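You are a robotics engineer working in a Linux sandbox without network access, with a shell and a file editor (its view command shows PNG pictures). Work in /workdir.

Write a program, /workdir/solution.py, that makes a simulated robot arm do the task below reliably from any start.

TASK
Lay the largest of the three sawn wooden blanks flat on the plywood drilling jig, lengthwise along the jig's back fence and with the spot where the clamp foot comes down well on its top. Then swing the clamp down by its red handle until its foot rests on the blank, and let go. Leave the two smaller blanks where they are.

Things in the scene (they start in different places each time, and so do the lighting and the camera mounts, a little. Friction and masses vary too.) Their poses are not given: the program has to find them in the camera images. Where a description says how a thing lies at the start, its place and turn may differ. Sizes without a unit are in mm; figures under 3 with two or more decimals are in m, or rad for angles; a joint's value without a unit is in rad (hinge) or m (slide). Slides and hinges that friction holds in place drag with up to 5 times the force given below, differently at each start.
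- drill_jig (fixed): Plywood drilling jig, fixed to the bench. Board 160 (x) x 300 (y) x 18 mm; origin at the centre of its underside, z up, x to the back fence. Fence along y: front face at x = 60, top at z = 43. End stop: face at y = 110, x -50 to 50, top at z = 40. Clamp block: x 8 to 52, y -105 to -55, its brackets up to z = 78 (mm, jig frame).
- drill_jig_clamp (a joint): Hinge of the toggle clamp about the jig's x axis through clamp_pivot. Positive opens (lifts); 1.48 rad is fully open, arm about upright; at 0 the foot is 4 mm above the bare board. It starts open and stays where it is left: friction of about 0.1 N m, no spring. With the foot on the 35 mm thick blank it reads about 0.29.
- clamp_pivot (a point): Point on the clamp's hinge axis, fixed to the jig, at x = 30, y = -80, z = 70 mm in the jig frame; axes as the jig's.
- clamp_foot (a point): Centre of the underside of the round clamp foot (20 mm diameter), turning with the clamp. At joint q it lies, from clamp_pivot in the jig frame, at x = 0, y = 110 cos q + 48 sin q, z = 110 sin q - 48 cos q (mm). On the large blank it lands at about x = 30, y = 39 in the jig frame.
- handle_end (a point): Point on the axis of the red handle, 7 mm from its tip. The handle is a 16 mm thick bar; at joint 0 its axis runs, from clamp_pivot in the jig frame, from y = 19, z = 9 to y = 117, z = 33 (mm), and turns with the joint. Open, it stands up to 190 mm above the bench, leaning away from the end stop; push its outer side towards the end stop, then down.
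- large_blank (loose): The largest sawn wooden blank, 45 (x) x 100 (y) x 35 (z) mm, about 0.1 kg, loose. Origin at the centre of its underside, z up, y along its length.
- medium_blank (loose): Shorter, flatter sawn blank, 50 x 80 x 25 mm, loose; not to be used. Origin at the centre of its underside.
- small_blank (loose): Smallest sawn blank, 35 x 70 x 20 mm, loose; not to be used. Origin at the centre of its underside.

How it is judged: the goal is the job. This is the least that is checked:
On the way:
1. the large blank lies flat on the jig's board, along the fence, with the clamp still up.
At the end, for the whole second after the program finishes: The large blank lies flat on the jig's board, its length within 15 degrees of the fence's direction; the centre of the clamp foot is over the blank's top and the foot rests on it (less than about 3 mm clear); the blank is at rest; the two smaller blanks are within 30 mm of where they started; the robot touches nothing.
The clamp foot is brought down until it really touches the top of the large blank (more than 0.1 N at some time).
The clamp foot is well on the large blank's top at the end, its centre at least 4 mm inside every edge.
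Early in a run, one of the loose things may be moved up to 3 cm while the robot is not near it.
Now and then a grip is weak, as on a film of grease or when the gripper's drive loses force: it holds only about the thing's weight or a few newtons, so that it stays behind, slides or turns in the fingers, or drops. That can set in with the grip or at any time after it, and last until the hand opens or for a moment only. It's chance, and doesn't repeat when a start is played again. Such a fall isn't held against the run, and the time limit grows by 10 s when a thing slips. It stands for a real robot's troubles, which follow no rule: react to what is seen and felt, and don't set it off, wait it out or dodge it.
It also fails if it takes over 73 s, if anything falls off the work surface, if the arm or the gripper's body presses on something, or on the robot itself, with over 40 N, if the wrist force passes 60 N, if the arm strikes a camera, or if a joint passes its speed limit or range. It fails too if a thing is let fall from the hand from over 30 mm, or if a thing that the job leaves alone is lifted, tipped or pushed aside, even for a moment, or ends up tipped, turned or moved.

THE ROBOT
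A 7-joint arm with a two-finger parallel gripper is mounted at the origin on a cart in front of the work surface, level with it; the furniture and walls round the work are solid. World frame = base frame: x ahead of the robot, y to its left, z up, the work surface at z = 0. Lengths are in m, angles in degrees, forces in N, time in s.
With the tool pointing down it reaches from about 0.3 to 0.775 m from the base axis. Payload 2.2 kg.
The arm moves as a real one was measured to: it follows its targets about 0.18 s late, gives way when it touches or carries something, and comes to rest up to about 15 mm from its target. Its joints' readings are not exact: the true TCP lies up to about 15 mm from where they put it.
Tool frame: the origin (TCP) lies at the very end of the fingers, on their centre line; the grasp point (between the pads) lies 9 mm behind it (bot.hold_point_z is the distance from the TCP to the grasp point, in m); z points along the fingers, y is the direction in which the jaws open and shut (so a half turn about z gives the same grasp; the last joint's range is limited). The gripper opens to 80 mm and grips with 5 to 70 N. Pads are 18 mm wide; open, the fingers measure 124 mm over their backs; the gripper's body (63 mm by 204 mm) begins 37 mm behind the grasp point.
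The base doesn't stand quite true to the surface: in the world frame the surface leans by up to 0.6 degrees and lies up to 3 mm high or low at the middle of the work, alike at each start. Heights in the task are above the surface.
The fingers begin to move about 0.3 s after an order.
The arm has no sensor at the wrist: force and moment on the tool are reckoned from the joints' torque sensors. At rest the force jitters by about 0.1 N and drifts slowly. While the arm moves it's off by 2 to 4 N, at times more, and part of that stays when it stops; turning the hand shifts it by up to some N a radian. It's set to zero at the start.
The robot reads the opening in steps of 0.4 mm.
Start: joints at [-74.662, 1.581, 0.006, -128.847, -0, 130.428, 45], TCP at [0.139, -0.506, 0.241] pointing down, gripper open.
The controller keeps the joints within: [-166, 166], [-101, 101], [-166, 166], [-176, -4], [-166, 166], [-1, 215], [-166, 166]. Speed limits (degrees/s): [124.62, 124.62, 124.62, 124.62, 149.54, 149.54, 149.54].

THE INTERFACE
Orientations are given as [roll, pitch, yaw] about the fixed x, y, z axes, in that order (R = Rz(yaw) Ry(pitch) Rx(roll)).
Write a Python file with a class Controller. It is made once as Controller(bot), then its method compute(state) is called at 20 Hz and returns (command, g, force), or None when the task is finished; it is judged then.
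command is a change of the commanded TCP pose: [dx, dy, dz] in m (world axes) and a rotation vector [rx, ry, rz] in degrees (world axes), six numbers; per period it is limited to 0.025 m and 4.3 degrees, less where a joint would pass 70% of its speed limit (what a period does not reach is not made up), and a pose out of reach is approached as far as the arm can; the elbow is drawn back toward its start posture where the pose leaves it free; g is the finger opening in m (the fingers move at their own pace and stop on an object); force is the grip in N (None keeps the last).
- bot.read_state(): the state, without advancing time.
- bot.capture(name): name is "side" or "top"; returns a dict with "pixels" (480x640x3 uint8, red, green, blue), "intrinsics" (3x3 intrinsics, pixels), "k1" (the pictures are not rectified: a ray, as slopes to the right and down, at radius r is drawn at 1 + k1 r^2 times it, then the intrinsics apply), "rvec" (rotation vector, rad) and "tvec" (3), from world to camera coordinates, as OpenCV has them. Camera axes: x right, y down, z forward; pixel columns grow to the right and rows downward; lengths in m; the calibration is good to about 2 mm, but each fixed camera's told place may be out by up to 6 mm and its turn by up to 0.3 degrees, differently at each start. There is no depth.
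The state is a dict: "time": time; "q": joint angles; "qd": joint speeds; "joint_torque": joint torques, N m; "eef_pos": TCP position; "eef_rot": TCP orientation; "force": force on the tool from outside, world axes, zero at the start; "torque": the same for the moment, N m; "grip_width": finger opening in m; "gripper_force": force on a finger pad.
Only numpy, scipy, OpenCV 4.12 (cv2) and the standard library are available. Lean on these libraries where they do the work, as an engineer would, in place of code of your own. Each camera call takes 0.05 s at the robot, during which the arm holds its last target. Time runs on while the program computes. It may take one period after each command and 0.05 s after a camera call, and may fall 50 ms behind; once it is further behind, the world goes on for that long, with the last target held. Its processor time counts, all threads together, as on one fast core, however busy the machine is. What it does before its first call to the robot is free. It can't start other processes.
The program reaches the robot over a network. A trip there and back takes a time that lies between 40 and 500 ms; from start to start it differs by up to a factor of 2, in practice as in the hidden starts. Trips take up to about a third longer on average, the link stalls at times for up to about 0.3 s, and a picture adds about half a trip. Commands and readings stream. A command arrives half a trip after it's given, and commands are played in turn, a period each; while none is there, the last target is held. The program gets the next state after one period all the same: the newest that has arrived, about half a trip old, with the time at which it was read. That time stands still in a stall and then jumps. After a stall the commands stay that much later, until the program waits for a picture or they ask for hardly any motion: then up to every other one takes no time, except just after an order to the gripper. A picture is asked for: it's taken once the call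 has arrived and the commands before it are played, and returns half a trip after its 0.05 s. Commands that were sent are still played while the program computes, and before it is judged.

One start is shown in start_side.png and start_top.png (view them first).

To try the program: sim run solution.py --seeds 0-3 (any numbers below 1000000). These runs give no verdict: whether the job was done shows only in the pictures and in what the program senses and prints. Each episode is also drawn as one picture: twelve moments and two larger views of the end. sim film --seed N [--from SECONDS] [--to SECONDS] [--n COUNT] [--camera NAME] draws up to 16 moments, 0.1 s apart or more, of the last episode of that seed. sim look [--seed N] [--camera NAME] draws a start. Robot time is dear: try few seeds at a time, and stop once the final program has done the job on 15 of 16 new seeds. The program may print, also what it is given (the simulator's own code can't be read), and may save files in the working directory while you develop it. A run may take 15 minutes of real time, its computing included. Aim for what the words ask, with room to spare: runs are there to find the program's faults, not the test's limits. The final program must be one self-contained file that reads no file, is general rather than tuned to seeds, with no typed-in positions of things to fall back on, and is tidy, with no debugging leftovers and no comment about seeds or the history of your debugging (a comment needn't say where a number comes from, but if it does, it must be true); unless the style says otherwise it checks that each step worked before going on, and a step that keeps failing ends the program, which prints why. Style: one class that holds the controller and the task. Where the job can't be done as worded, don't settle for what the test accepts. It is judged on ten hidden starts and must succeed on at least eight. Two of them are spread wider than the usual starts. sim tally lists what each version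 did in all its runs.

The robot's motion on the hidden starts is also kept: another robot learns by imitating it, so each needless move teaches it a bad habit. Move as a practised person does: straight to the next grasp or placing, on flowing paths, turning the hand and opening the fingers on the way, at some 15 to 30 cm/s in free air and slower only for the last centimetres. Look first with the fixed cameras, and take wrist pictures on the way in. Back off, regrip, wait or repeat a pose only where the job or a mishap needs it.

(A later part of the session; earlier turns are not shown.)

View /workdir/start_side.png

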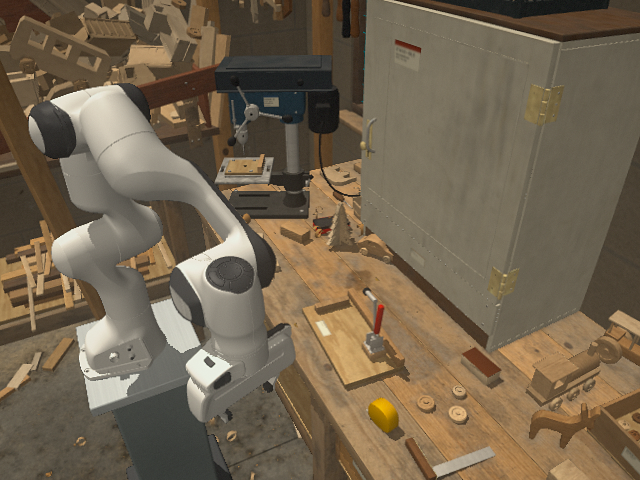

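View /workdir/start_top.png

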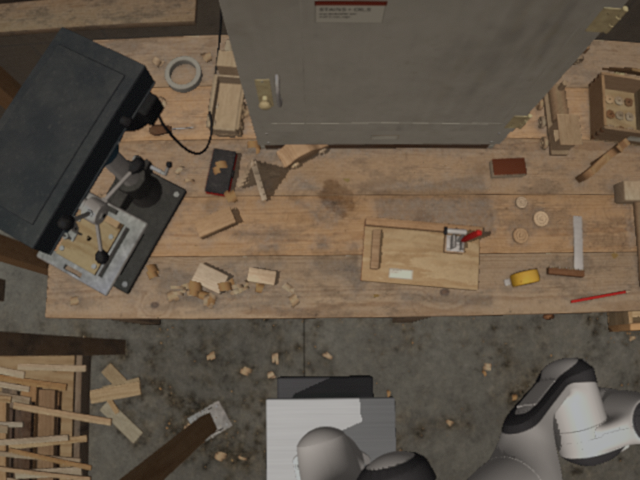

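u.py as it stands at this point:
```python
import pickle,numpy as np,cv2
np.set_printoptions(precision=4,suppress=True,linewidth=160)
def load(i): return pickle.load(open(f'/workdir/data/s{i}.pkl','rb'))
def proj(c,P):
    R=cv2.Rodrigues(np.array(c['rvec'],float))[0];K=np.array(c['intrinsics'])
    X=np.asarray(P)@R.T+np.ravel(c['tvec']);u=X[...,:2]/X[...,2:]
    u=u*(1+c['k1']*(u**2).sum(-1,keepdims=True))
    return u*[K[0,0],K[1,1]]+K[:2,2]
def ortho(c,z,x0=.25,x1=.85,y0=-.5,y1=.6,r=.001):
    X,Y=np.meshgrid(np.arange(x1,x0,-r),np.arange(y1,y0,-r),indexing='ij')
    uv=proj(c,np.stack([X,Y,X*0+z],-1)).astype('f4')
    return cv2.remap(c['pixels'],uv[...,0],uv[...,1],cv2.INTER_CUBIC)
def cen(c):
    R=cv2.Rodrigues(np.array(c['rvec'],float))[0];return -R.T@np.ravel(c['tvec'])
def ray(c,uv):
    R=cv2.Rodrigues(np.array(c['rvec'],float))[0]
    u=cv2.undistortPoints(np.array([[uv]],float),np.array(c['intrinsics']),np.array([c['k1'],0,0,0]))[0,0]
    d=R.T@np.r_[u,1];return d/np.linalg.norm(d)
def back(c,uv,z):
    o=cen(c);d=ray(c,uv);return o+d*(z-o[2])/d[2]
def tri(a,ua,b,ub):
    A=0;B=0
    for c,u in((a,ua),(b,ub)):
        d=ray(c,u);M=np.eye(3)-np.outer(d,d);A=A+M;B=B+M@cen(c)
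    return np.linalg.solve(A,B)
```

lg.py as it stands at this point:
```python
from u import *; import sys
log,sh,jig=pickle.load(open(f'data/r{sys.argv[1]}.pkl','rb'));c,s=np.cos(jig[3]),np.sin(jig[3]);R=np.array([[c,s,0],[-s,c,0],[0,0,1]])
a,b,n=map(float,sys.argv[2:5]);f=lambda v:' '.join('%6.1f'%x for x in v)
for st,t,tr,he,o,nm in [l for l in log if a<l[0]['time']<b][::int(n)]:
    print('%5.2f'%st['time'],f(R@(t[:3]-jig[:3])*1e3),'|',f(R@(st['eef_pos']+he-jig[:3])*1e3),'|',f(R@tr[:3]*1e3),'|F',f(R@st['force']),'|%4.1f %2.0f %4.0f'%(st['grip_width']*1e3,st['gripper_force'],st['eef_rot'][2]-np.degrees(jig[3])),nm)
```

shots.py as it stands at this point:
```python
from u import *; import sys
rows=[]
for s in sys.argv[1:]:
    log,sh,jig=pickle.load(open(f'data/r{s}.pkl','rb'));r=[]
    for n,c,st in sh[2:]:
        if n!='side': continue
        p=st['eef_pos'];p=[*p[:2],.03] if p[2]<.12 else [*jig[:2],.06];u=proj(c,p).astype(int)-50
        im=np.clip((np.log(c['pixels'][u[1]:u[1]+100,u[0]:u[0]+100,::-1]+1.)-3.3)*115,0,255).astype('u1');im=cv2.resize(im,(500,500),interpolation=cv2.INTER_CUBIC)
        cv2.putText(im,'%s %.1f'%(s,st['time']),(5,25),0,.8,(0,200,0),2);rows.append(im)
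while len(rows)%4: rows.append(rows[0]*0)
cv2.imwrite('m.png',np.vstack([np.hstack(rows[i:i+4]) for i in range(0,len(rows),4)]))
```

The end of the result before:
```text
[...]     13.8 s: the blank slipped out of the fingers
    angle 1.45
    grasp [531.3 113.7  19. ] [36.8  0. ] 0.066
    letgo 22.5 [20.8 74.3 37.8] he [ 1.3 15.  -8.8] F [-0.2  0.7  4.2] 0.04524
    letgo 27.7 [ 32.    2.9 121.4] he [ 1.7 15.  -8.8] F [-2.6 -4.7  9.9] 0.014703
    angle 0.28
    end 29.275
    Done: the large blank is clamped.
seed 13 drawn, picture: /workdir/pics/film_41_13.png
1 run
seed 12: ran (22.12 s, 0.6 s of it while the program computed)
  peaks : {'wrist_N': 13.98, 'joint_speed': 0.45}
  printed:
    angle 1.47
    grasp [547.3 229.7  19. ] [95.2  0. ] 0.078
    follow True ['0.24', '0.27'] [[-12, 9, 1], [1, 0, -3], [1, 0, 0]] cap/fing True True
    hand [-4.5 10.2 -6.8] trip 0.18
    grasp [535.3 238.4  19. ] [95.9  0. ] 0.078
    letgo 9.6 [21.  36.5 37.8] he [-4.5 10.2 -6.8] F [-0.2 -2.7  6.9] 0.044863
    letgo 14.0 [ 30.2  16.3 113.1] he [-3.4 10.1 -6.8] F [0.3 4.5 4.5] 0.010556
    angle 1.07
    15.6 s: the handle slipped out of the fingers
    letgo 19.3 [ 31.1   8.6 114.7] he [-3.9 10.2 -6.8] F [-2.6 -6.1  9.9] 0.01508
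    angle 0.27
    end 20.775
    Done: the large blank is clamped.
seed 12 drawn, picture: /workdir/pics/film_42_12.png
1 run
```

```bash
cd /workdir; cat > ends.py <<'E'
from u import *; import sys,glob,os
r=[]
for s in sys.argv[1:]:
    log,sh,jig=pickle.load(open(f'data/r{s}.pkl','rb'));f=max(glob.glob(f'pics/film_*_{s}.png'),key=os.path.getmtime);im=cv2.imread(f)[675:,600:]
    u=(proj(sh[1][1],[jig[0]+.01,jig[1]+.02,.06])*600/640).astype(int)-40;m=cv2.resize(im[u[1]:u[1]+80,u[0]:u[0]+80],(480,480),interpolation=cv2.INTER_CUBIC)
    m=np.clip((np.log(m+1.)-3.2)*125,0,255).astype('u1');cv2.putText(m,s,(5,28),0,1,(0,150,0),2);r.append(m)
while len(r)%4:r.append(r[0]*0)
cv2.imwrite('m.png',np.vstack([np.hstack(r[i:i+4]) for i in range(0,len(r),4)]))
E
python3 ends.py 10 11 12 13; mv m.png m2.png; python3 shots.py 11; python3 lg.py 11 14.5 18.4 4
```

View /workdir/m2.png

View /workdir/m.png

```text
14.52   -4.2  175.5   60.8 |  -11.9  182.3  106.5 |   -0.3   -0.7   -0.4 |F    2.2    1.1    2.6 |78.0  0   76 _pick_move
14.71   -4.2  175.5   49.8 |   -3.1  175.9   81.5 |   -1.0   -0.5   -0.6 |F    2.5    1.3    4.1 |78.0  0   77 _pick_move
14.92   -4.2  175.5   42.9 |   -4.0  175.8   61.3 |   -1.4   -0.5   -0.6 |F    1.5    3.0    3.8 |78.0  0   77 _pick_move
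15.12   -4.2  175.5   41.5 |   -5.1  176.7   50.1 |   -1.3   -0.7   -0.6 |F    1.5    2.1    2.7 |78.0  0   77 _pick_wait
15.32   -4.2  175.5   41.5 |   -5.9  177.5   43.1 |   -0.8   -1.2   -0.6 |F    1.8    2.5    3.4 |78.0  0   77 _pick_await_grip_wait
15.52   -4.2  175.5   41.5 |   -6.4  177.4   40.2 |   -0.2   -1.8   -0.2 |F    1.0    2.6    3.2 |78.0  0   77 _pick_await_grip_wait
15.72   -4.2  175.5   41.5 |   -5.7  177.4   40.7 |    0.4   -2.3    0.1 |F    1.5    2.6    3.2 |63.0  0   77 _pick_await_grip_wait
15.92   -4.2  175.5   41.5 |   -4.6  177.3   41.4 |    0.6   -2.9    0.2 |F    1.2    2.3    2.7 |45.6 34   77 _pick_await_grip_wait
16.12   -4.3  176.0   53.0 |   -4.6  177.3   41.4 |    0.7   -3.2    0.2 |F    1.2    2.4    2.8 |45.6 34   77 _place_move
16.31   -3.5  172.0   80.7 |   -4.5  177.2   41.5 |    0.7   -3.1    0.2 |F    1.5    2.6    2.7 |45.6 34   77 _place_move
16.52    2.3  144.2   86.9 |   -5.2  176.8   45.4 |    0.7   -2.9    0.2 |F    1.3    1.4   -0.4 |45.6 34   77 _place_move
16.72   12.3   96.8   86.9 |   -3.3  173.5   69.4 |    0.6   -2.1    0.1 |F   -0.2    2.8    0.8 |45.6 34   77 _place_move
16.92   19.1   64.2   84.3 |    3.4  154.6   86.6 |    0.1   -1.9   -0.3 |F   -0.0    4.3    0.3 |45.6 34   82 _place_move
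17.12   21.4   53.3   66.9 |   12.1  111.9   87.4 |   -0.2   -1.7   -0.5 |F    0.9    1.7   -0.5 |45.6 34   88 _place_move
17.32   21.5   53.0   52.4 |   18.8   67.8   83.6 |   -0.3   -1.5   -0.5 |F   -0.7    0.2   -1.6 |45.6 34   89 _place_move
17.52   21.5   53.0   43.0 |   20.5   48.3   70.5 |   -0.2   -0.4   -1.3 |F    2.4    0.2   -2.1 |45.6 34   89 _place_move
17.72   21.5   53.0   36.9 |   21.2   47.9   55.9 |   -0.0    1.0   -1.6 |F    2.1    0.6    6.4 |45.2 34   90 _place_move
17.92   19.6   48.0   52.7 |   21.7   48.1   55.5 |   -0.0    0.9   -1.4 |F    2.2    0.9    7.3 |45.2 34   90 _place_let_go_let_go_wait
18.12   19.6   48.0   52.7 |   22.8   48.2   54.2 |   -0.0    0.9   -1.4 |F    4.1    2.6    3.3 |45.2 35   90 _place_let_go_let_go_wait
18.32   19.6   48.0   52.7 |   22.4   48.6   55.0 |   -0.0    0.9   -1.4 |F    4.5    1.3   -1.5 |46.7  0   90 _place_let_go_let_go_wait
```

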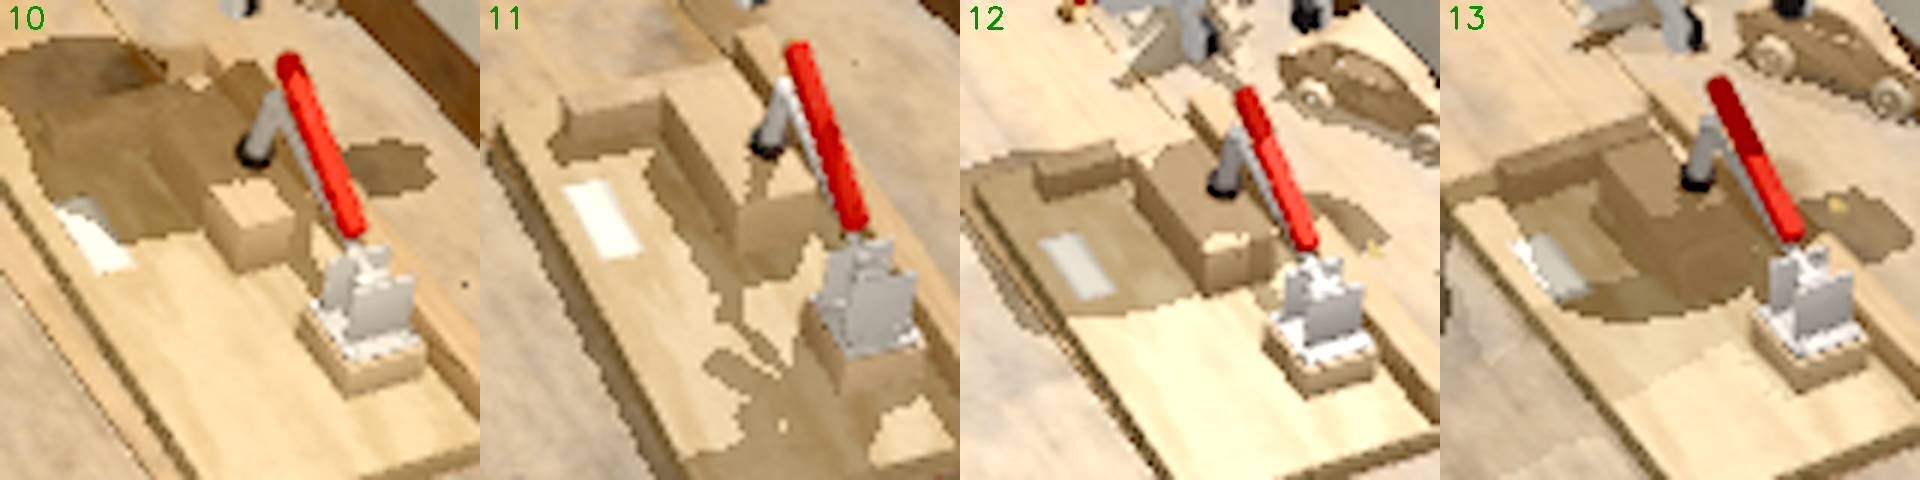

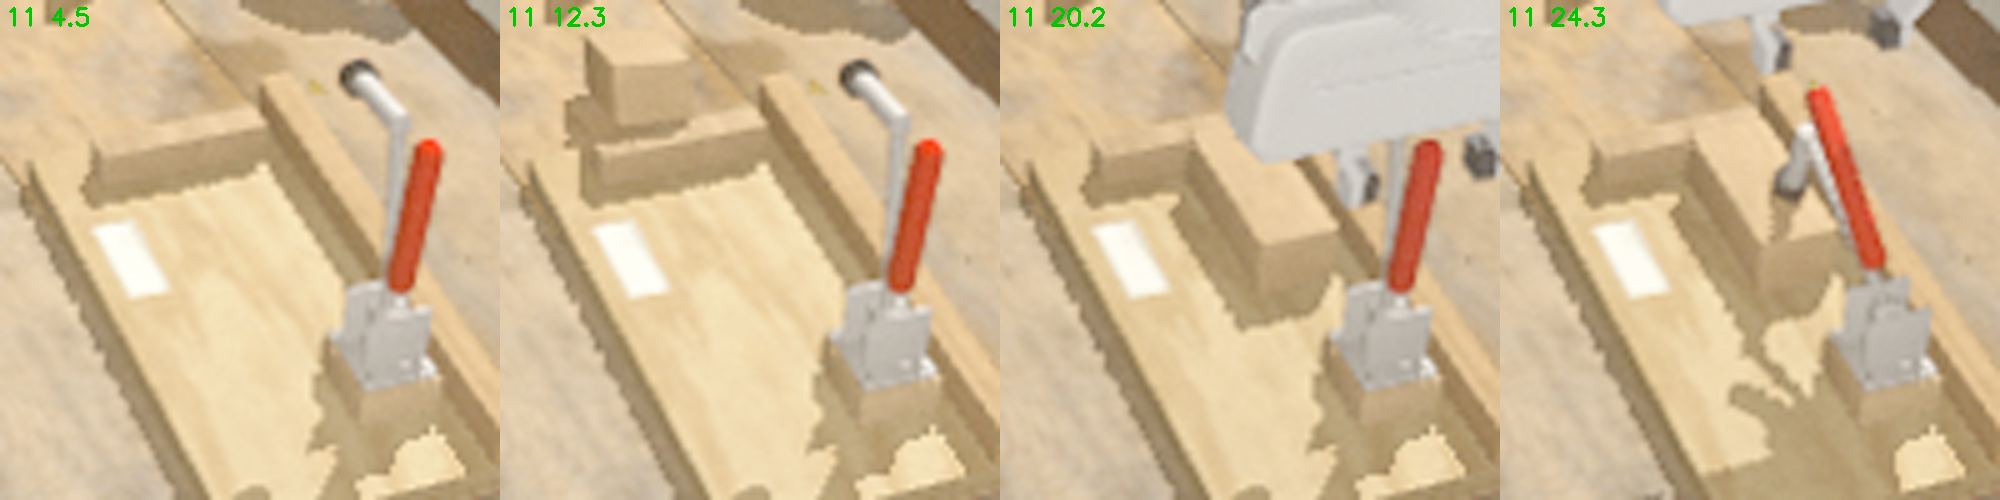

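```bash
cd /workdir; sed -n 1,420p solution.py; awk 'length>120{print FILENAME": "NR" "length}' solution.py; wc -l solution.py; for n in $(grep -oE '^[A-Z_, ]+ =' solution.py | tr -d ',=') $(grep -oE 'def _\w+' solution.py | cut -c5-); do [ $(grep -cw $n solution.py) -lt 2 ] && echo unused $n; done
```

```text
"""Lay the large blank on the drilling jig and swing the toggle clamp down on it.

The jig and the blanks are found by fitting the edges of box models to both cameras' pictures.
The hand is measured in the same pictures, which takes out the camera and arm errors together.

Units are m, rad, N and s. A thing's pose is [x, y, z, yaw, slope along x, slope along y]. A hand
pose is [x, y, z, yaw, lean] of the TCP, lean being a tilt from upright in the plane of the jaws.
"""
from collections import deque
from itertools import product

import cv2
import numpy as np
from scipy import ndimage
from scipy.spatial.transform import Rotation

MM = 0.001
PERIOD = 0.05

# Shapes are lists of boxes, each given as [low corner, high corner] in the thing's own frame.
JIG = MM * np.array([[[-80, -150, 0], [80, 150, 18]],     # board
                     [[60, -150, 18], [80, 150, 43]],     # fence
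                     [[-50, 110, 18], [50, 130, 40]]])    # end stop
JIG_LABEL = MM * np.array([[[-67, 20, 18], [-43, 80, 18]]])
BLANKS = MM * np.array([[[[-22.5, -50, 0], [22.5, 50, 35]]],
                        [[[-25, -40, 0], [25, 40, 25]]],
                        [[[-17.5, -35, 0], [17.5, 35, 20]]]])
FINGER = MM * np.array([[[-9, 0, -20], [9, 14, 0]],       # tip; y counts from the pad
                        [[-10, 6, -46], [10, 22, -20]]])  # stem
HAND = MM * np.array([[[-28, -102, -125], [28, 102, -46]],   # gripper body
                      [[-46, -46, -300], [46, 46, -110]],    # wrist
                      [[-35, 0, -175], [35, 90, -110]]])     # wrist connector
LARGE = 0
BOARD_TOP = JIG[0, 1, 2]
BLANK_WIDTH, BLANK_LENGTH, BLANK_HEIGHT = np.ptp(BLANKS[LARGE, 0], axis=0)

# The dark round cap on top of the wrist: its height over the TCP, its radius, and how far it
# appears to lie outward and to the left of the tool's axis.
CAP_HEIGHT, CAP_RADIUS, CAP_OFFSET = 0.285, 0.032, MM * np.array([0, -9, 0])

# Tones (log brightness, red-blue, green-magenta) of the blanks, relative to the end stop's.
TONES = np.array([[0.06, -0.01, 0.04], [0.25, -0.36, 0.08], [0.23, -0.28, 0.08]])
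TONE_SPREADS = np.array([[0.16, 0.13, 0.1], [0.14, 0.2, 0.3], [0.14, 0.2, 0.3]])
BENCH_WARMTH = {"top": 0.68, "side": 0.85}  # red-blue tone of the bench over that of the grey robot

# The clamp, in the jig's frame.
PIVOT = MM * np.array([30, -80, 70])
HANDLE = MM * np.array([[0, 19, 9], [0, 117, 33]])
HANDLE_GRIP = HANDLE[0] + 0.85 * (HANDLE[1] - HANDLE[0])
HANDLE_WIDTH = 0.016
FOOT = MM * np.array([0, 110, -48])
CLAMP_OPEN, CLAMP_SHUT = 1.48, 0.29
SEAT = MM * np.array([21.5, 38, 18])  # under the foot, with room for a finger at the fence

# Fixtures of the cell that the hand keeps clear of, as line segments in the world frame.
KEEP_CLEAR = MM * np.array([[[399, 513, 140], [566, 428, 140]],    # edge of the drill's table
                            [[452, 457, 306], [515, 430, 398]],    # its feed handles
                            [[620, 370, 383], [515, 430, 398]],
                            [[655, 165, 0], [700, 177, 155]],      # ribs of the toy tree
                            [[726, 120, 0], [708, 170, 155]]])
LOOKOUT = np.array([0.305, 0.12, 0.25])  # the hand here leaves both cameras a view of the bench

# The arm: its links (length, offset, twist), and a model of its drives fitted to recorded motion.
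LINKS = [(0, 0.333, 0), (0, 0, -90), (0, 0.316, 90), (0.0825, 0, 90),
         (-0.0825, 0.384, -90), (0, 0, 90), (0.088, 0.2194, 90)]
JOINT_STIFFNESS, TOOL_STIFFNESS = np.diag([47, 26, 25, 13, 48, 31, 3.4]), np.diag([170] * 3 + [5.4] * 3)
JOINT_DAMPING, TOOL_DAMPING = np.diag([10, 6, 4.6, 4.4, 6.5, 5.4, 0.6]), np.diag([18] * 3 + [1] * 3)
JOINT_RATES = 0.54 * np.radians([124.6] * 4 + [149.5] * 3)  # commands beyond 70 % would be cut
JOINT_FRICTION = np.array([0.49, 0.55, 0.2, 0.62, 1.07, 0.44, 0.2])
ELBOW_RETURN_RATE, ARM_LAG = 0.9, 0.16
SAG, SAG_PER_REACH = 0.004, 0.018  # how far the TCP hangs below its reading
# Centres of balls that cover the wrist and forearm: outward, to the left and up from the TCP.
FOREARM = MM * np.array([[0, 0, 170], [0, 0, 260], [-88, -10, 220], [-88, 85, 220], [-150, 70, 330], [-150, 0, 330]])

SPEED, TURN_RATE, ACCELERATION = 0.3, 1.3, 0.8
HOVER = 0.068          # stand-off before a grasp and height of carrying
OVER_CLAMP = 0.24      # TCP height that passes over the open clamp
LET_GO_WIDTH = 0.052
BLANK_GRIP_FORCE, HANDLE_GRIP_FORCE = 35, 25
TOUCH_FORCE, CLAMPING_FORCE, BUMP_FORCE = 6, 4.5, 22
FAINT_FIT, FAIR_FIT, GOOD_FIT = 0.06, 0.15, 0.2  # edge scores; a well-lit blank gives about 0.3
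ATTEMPTS = 4


class Controller:
    """The task is a generator that yields once per control period."""

    def __init__(self, bot):
        cv2.setNumThreads(1)
        self.bot = bot
        self.state = bot.read_state()
        self.hand_error = np.array([0, 0, -SAG])  # where the cameras see the TCP, less where it is read
        self.target = np.append(self._tcp(), [np.radians(self.state["eef_rot"][2]), 0])
        self.reference = np.append(self.state["eef_pos"], self.target[3:])  # the target as the arm reads it, rate-limited
        self.sent = self.reference[:3], self._attitude(self.target)
        self.joints = np.radians(self.state["q"])
        self.drag = np.zeros(7)  # which way each joint last turned, from -1 to 1
        self.lead, self.trim = np.zeros(6), np.zeros(3)
        self.trail = deque([self.reference[:3]] * 40, maxlen=40)
        self.forces = deque([self.state["force"]], maxlen=11)
        self.trip = 0.2
        self.opening = self.closing_from = 0.08
        self.grip_force = BLANK_GRIP_FORCE
        self.eyes = {}
        # Turns of the side camera that make it agree with the top one, at either place of work.
        self.side_turns = {"jig": np.eye(3), "blanks": np.eye(3)}
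        self.jig = self.clamp = self.wood_tone = None
        self.blanks = []
        self.in_contact = self.left_behind = self.felt_seated = False
        self.steps = self._task()

    def compute(self, state):
        fresh = state["time"] > self.state["time"]
        self.state = state
        self.forces.append(state["force"])
        try:
            next(self.steps)
        except StopIteration as end:
            print(f"Stopped: {end.value}." if end.value else "Done: the large blank is clamped.")
            return None
        return self._command(fresh), self.opening, self.grip_force

    # ---- The task. Each step returns None if it worked, or else what went wrong. ----

    def _task(self):
        return (self._survey()
                or (yield from self._retry(self._lay_blank))
                or (yield from self._retry(self._shut_clamp)))

    def _retry(self, step):
        for attempt in range(ATTEMPTS):
            trouble = yield from step(again=attempt > 0)
            if not trouble:
                return None
            print(f"{self.state['time']:.1f} s: {trouble}")
        return f"{trouble}, after {ATTEMPTS} attempts"

    def _survey(self):
        for _ in range(ATTEMPTS):
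            top, side = self._look("top"), self._look("side")
            if not self._find_jig(top, side):
                trouble = "the jig is not to be seen"
            elif not self._find_blanks(top, side, on_jig=False):
                trouble = "the large blank is not to be seen"
            else:
                self.clamp = self._clamp_angle(top, side)
                return None
        return trouble

    def _lay_blank(self, again):
        """Bring the blank to its seat; ends with the fingers closing on the clamp's handle."""
        left_behind, self.left_behind = self.left_behind, False
        if not again or left_behind:
            if trouble := (yield from self._approach()):
                return trouble
        else:
            yield from self._stand_back()
            top, side = self._look("top"), self._look("side")
            self._resync()
            self.clamp = self._clamp_angle(top, side)
            if not self._find_blanks(top, side, on_jig=True):
                return "the large blank is not to be seen"
            if self._is_seated(self.blanks[LARGE]):
                return (yield from self._reach_handle())
        return ((yield from self._pick())
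                or (yield from self._place())
                or (yield from self._reach_handle())
                or self._check_seat(self._look("side")))

    def _approach(self):
        """Go as near the blank as the cameras allow, and look again at the blanks and at the hand."""
        grasp, self.opening = self._plan_grasp()
        vantage = self._vantage(grasp)
        via = [self._backed_off(self.target, 0.04)] if self.target[2] < 0.08 else self._way_over_clamp(vantage)
        if (yield from self._move([*via, vantage], until=self._felt(BUMP_FORCE))):
            return "the hand met something on its way to the blank"
        top, side = self._look("top"), self._look("side")
        self._resync()
        settled = self._follow_blanks(top, side)
        self._measure_hand(top, side)
        if settled:
            return None
        # Until the hand is over it the blank may yet be moved, so glance at it once more from there.
        grasp, self.opening = self._plan_grasp()
        if (yield from self._move([self._backed_off(grasp, HOVER)], until=self._felt(BUMP_FORCE))):
            return "the hand met something on its way to the blank"
        return None if self._glance(self._look("side", "blanks")) else "the blank is no longer where it was"

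    def _pick(self):
        grasp, self.opening = self._plan_grasp()
        hovering = np.linalg.norm((self.target - grasp)[:3]) < 1.5 * HOVER
        way = [self._backed_off(grasp, 0.05 if hovering else HOVER), grasp]
        opening, bumped, landed = self.opening, self._felt(BUMP_FORCE), self._felt(TOUCH_FORCE + 2, upward=True)

        def astray():
            off = self._attitude(grasp).inv().apply(self._tcp() - grasp[:3])
            return off[2] > -0.035 and np.linalg.norm(off[:2]) > 0.012

        stopped = yield from self._move(way, until=lambda: bumped() or landed() or astray(), gently=True)
        if not stopped:
            self._close(BLANK_GRIP_FORCE)
            yield from self._wait(self.trip + 0.4, lambda: landed() or self._tcp()[2] < grasp[2] + 0.004)
        if stopped or landed():
            self.opening = opening
            return "the fingers did not come down beside the blank"
        yield from self._await_grip()
        return None if self._holds(BLANK_WIDTH) else "the fingers did not close on the blank"

    def _place(self):
        blank, grasp = self.blanks[LARGE], np.append(self._tcp(), self.target[3:])
        held = self._to_local([*blank[:3], grasp[3]], grasp[:3])
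        # Gripped askew, the blank reads wider than it is as long as it has stayed level.
        askew = self.state["grip_width"] > BLANK_WIDTH + 0.0007
        _, yaw, lean, along = self._plan_seating(grasp[3], grasp[4] * askew, held[0])
        offset = [self.bot.hold_point_z * abs(np.sin(lean)), along, held[2]]
        goal = np.append(self._to_world(self.jig, SEAT + offset), [yaw, lean])
        way = [self._backed_off(grasp, max(HOVER - blank[2], 0.04)), self._backed_off(goal, HOVER - BOARD_TOP), goal]

        def slipped():
            return not self._holds(BLANK_WIDTH)

        bumped = self._felt(2 * TOUCH_FORCE)
        stopped = yield from self._move(self._clear_way(way), until=lambda: bumped() or slipped(), gently=True)
        if stopped and not slipped() and np.linalg.norm(self._tcp()[:2] - goal[:2]) > 0.012:
            way = [self._tcp() + [0, 0, 0.035], self._backed_off(goal, 0.085), goal]
            yield from self._move(way[:1], until=slipped)
            stopped = yield from self._move(way[1:], until=lambda: bumped() or slipped(), gently=True)
        if not stopped:
            touched = self._felt(TOUCH_FORCE - 2, upward=True)
            stopped = yield from self._press(lambda depth: goal[:3] - [0, 0, depth], 0.018,
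                                             until=lambda: touched() or bumped() or slipped())
        if slipped():
            self.opening, self.in_contact = 0.08, False
            self.left_behind = np.linalg.norm(self._tcp() - grasp[:3]) < 0.06
            return "the blank slipped out of the fingers"
        self.felt_seated = stopped and np.all(abs(self._tcp() - goal[:3]) < 0.006)
        # Open away from the fence, beside which a finger has little room.
        self.target[:2] = self._to_world([*self._tcp(), self.jig[3]], [-0.002, 0, 0])[:2]
        return (yield from self._let_go())

    def _reach_handle(self):
        """Come over the clamp with the fingers astride it, and start closing them on the handle."""
        goal = self._handle_tcp(self.clamp)
        here = self._to_local(self.jig, self.target[:3])
        if self.target[2] < goal[2] - 0.05:
            way = [self._to_world(self.jig, [PIVOT[0], here[1], goal[2] + 0.015])]
        else:
            way = [np.append(goal[:2], max(goal[2] + 0.05, self.target[2]))]
        self.opening = max(self.opening, LET_GO_WIDTH)
        if (yield from self._move([*way, [*goal, self._nearest_yaw(goal), 0]], until=self._felt(BUMP_FORCE))):
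            return "the hand met something on its way to the handle"
        self._close(HANDLE_GRIP_FORCE)
        yield
        return None

    def _shut_clamp(self, again):
        if again and (trouble := (yield from self._reach_handle())):
            return trouble
        yield from self._await_grip()
        trouble = yield from self._swing()
        if stuck := (yield from self._let_go()):
            return stuck
        yield from self._move([self.target[:3] + [0, 0, 0.06]])
        self.clamp = self._clamp_angle(self._look("side"))
        if self.clamp < CLAMP_SHUT - 0.18:
            return "the foot has gone past the blank"
        return trouble or ("the clamp is not down on the blank" if self.clamp > CLAMP_SHUT + 0.12 else None)

    def _swing(self):
        """Lead the handle round its hinge until the blank is felt to stop the foot."""
        if not self._holds(HANDLE_WIDTH):
            return "the fingers did not close on the handle"
        self.in_contact = True
        # The handle has drawn the hand into the clamp's plane, which shows where that really is.
        aside = PIVOT[0] - self._to_local(self.jig, self._tcp())[0]
        self.hand_error = self.hand_error + self._to_world([0, 0, 0, self.jig[3]], [aside, 0, 0])
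        jammed, loaded = self._felt(BUMP_FORCE + 8), self._felt(CLAMPING_FORCE, upward=True)
        readings = {}

        def lost():
            return jammed() or not self._holds(HANDLE_WIDTH)

        def on_blank():
            readings[self.state["time"]] = self._tcp()[2], self.state["force"][2]
            recent = np.array(list(readings.values())[-7:])
            sunk, firmer = recent[0, 0] - recent[-1, 0], recent[-1, 1] - recent[0, 1]
            return len(recent) == 7 and sunk < 0.0005 and firmer > 2.5 and loaded()

        # The arm gives under the hinge's friction, so its target runs on past the shut angle.
        past, radius = min(self.clamp, CLAMP_SHUT) - 0.06, np.linalg.norm(HANDLE_GRIP)
        arc = [self._handle_tcp(a) for a in np.linspace(self.clamp, past, 12)[1:]]
        felt = ((yield from self._move(arc, until=lost, speed=0.15))
                or (yield from self._press(lambda depth: self._handle_tcp(past - depth / radius), 0.028,
                                           until=lambda: on_blank() or lost())))
        if not self._holds(HANDLE_WIDTH):
            return "the handle slipped out of the fingers"
        if not felt or abs(self._tcp()[2] - self._handle_tcp(CLAMP_SHUT)[2]) > 0.012:
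            return "the foot was not felt on the blank"
        return None

    def _stand_back(self):
        """Withdraw the hand so that the cameras see the whole bench."""
        if self.opening < LET_GO_WIDTH:
            yield from self._let_go()
        here = self.target[:3]
        near_clamp = np.linalg.norm((here - self._to_world(self.jig, PIVOT))[:2]) < 0.1
        above = self._backed_off(self.target, max((OVER_CLAMP if near_clamp else 0.1) - here[2], 0))
        yield from self._move([above, [*LOOKOUT, np.clip(self.target[3], -1.2, 2.8), 0]])

    # ---- Planning ----

    def _plan_grasp(self):
        """The plainest grasp across the blank that keeps the hand clear: (hand pose, opening)."""
        blank = self.blanks[LARGE]
        points, margins = self._obstacles(blank)
        best = (np.inf, None, None)
        leans, slides = np.radians([0, 8, -8, 13, -13, 18, -18]), 0.009 * np.array([0, 1, -1, 2, -2, 3, -3, 4, -4])
        effort = {(yaw, lean, slide): 0.4 * abs(yaw - self.target[3]) + 1.5 * (lean != 0) + 4 * abs(lean)
                  + 30 * abs(slide) + self._plan_seating(yaw, lean, slide * np.sin(yaw - blank[3]))[0]
                  for lean, slide in product(leans, slides)
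                  for yaw in self._hand_yaws(blank[3], blank, spare=0.22 + 0.7 * abs(lean))}
        for (yaw, lean, slide), depth, opening in product(
                sorted(effort, key=effort.get), (0.016, 0.011), (0.078, 0.066, 0.057)):
            cost = effort[yaw, lean, slide] + (200 + 2000 * abs(lean)) * (0.016 - depth) - 20 * opening
            if cost >= best[0]:
                continue
            pads = self._to_world(blank, [0, slide, BLANK_HEIGHT - depth + self.bot.hold_point_z])
            pose = self._backed_off(np.append(pads, [yaw, lean]), -self.bot.hold_point_z)
            pose[2] = max(pose[2], blank[2] + 0.005 + (opening / 2 + 0.012) * abs(np.sin(lean)))
            swept = np.concatenate([self._fingers(opening), HAND]) - [[0, 0, HOVER], [0, 0, 0]]
            shortfall = np.maximum(1 - self._clearance(pose, swept, points) / margins, 0)
            cost += 14 * sum(shortfall[margins == margin].max() ** 2 for margin in np.unique(margins))
            if cost < best[0]:
                best = (cost, pose, opening)
        return best[1:]

    def _plan_seating(self, yaw, lean, off_centre):
        """How to set down a blank so gripped: (cost, hand yaw, lean, shift towards the end stop)."""
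        foot = PIVOT[1] + FOOT[1] * np.cos(self.clamp) - FOOT[2] * np.sin(self.clamp)
        least = foot + HAND[1, 1, 0] + 0.009 - SEAT[1]  # for the wrist to clear the raised foot
        options = []
        for seat_yaw in self._hand_yaws(self.jig[3], self.jig + [0, SEAT[1], 0, 0, 0, 0]):
            facing = np.sin(seat_yaw - self.jig[3])
            along, over_fence = facing * off_centre, facing * lean > 0
            cost = 0.5 * abs(seat_yaw - yaw) + 8 * abs(lean) * over_fence + (max(least - along, 0) / 0.008) ** 3
            options.append((cost, seat_yaw, 0 if over_fence else lean, max(along, least)))
        return min(options)

    def _clearance(self, pose, boxes, points):
        """How far each point lies outside the hand's boxes."""
        local = self._attitude(pose).inv().apply(points - pose[:3])[:, None]
        return np.maximum(boxes[:, 0] - local, local - boxes[:, 1]).max(2).min(1)

    def _clear_way(self, way):
        """The way, with its first leg bowed towards the base if the hand would graze a fixture."""
        points = np.linspace(KEEP_CLEAR[:, 0], KEEP_CLEAR[:, 1], 20).reshape(-1, 3)
        enough = min(0.025, *(self._clearance(pose, HAND, points).min() - 0.003 for pose in (self.target, *way)))
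        middle = (way[0][:3] + way[1][:3]) / 2
        for option in (way, *([way[0], middle - [bow, 0, 0], *way[1:]] for bow in (0.03, 0.06, 0.1))):
            poses = self._trajectory(option, SPEED, True)[::2]
            if min(self._clearance(pose, HAND, points).min() for pose in poses) > enough:
                break
        return option

    def _obstacles(self, near):
        """Points on everything round a place, and the room to leave for each."""
        fixtures = [*KEEP_CLEAR, self._on_clamp(self.clamp, HANDLE),
                    self._on_clamp(self.clamp, [FOOT, HANDLE[1]])]
        tops = []
        for pose, shape in [(self.jig, JIG[1:]), *zip(self.blanks, BLANKS)]:
            for box in shape:
                corners = self._to_world(pose, self._corners(box))
                tops.extend(np.linspace(corners[[1, 3]], corners[[5, 7]], 5))
        tops.extend(self._to_world(self.jig, self._corners(JIG[0]))[[[1, 3], [3, 7]]])
        rows = np.vstack([np.linspace([*a, margin], [*b, margin], 2 + int(np.linalg.norm(b - a) / 0.01))
                          for lines, margin in ((fixtures, 0.018), (tops, 0.008)) for a, b in lines])
        rows = rows[np.linalg.norm(rows[:, :2] - near[:2], axis=1) < 0.17]
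        return rows[:, :3], rows[:, 3]

    @staticmethod
    def _hand_yaws(yaw, place, spare=0):
        """Hand yaws that put the jaws along a thing's x axis and that the last joint can reach."""
        bearing = np.arctan2(place[1], place[0])
        options = yaw + np.pi * np.arange(-2.5, 3)
        return options[abs(np.pi / 4 + bearing - options) < np.radians(150) - spare]

    def _nearest_yaw(self, place):
        """The hand yaw nearest the present one that puts the jaws across the jig."""
        return min(self._hand_yaws(self.jig[3], place), key=lambda yaw: abs(yaw - self.target[3]))

    def _vantage(self, grasp):
        """The hand pose on the way to a grasp, close to it, from which the arm hides least of the blank."""
        blank, best = self.blanks[LARGE][:3], (np.inf, None)
        clamp = self._on_clamp(self.clamp, [FOOT, HANDLE[1]])
        for distance, heading in product((0.14, 0.17, 0.2, 0.23), np.radians(np.arange(150, 285, 10))):
            spot = np.array([blank[0] + distance * np.cos(heading), blank[1] + distance * np.sin(heading), 0.12])
            reach = np.linalg.norm(spot[:2])
            spot[2] += max(0.43 - reach, 0)  # low and close in, the wrist would be near its singularity
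            if reach < 0.335 or np.linalg.norm((clamp - spot)[:, :2], axis=1).min() < 0.15:
                continue
            yaw = grasp[3] + np.clip(self.target[3] - grasp[3], -0.3, 0.3)
            balls = np.vstack([self._to_world([*spot, np.arctan2(spot[1], spot[0])], FOREARM),
                               self._to_world([*spot, yaw], [[0, y, 0.08] for y in (-0.06, 0, 0.06)])])
            cost = np.linalg.norm(spot - self.target[:3]) + 2 * distance
            for eye in self.eyes.values():
                apart = np.linalg.norm(np.cross(balls - eye, blank - eye), axis=1) - 0.05 * np.linalg.norm(blank - eye)
                cost += 10 * max(0.055 - (apart / np.linalg.norm(balls - eye, axis=1)).min(), 0)
            if cost < best[0]:
                best = (cost, np.append(spot, [yaw, 0]))
        return best[1] if np.isfinite(best[0]) else np.append(LOOKOUT, [grasp[3], 0])

    def _way_over_clamp(self, goal):
        """A waypoint that keeps the hand high and off the base until it is past the clamp."""
        y = min(self._on_clamp(self.clamp, FOOT)[1] + 0.03, goal[1] - 0.15)
        if self.target[1] > y - 0.05 or self.target[2] < OVER_CLAMP - 0.05:
            return []
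        x = np.interp(y, [self.target[1], goal[1]], [self.target[0], goal[0]])
        return [[max(x, 0.35), y, OVER_CLAMP]]

    def _on_clamp(self, angle, points):
solution.py: 94 122
solution.py: 483 124
solution.py: 606 121
solution.py: 651 123
972 solution.py
unused BLANK_LENGTH
unused __init__
```

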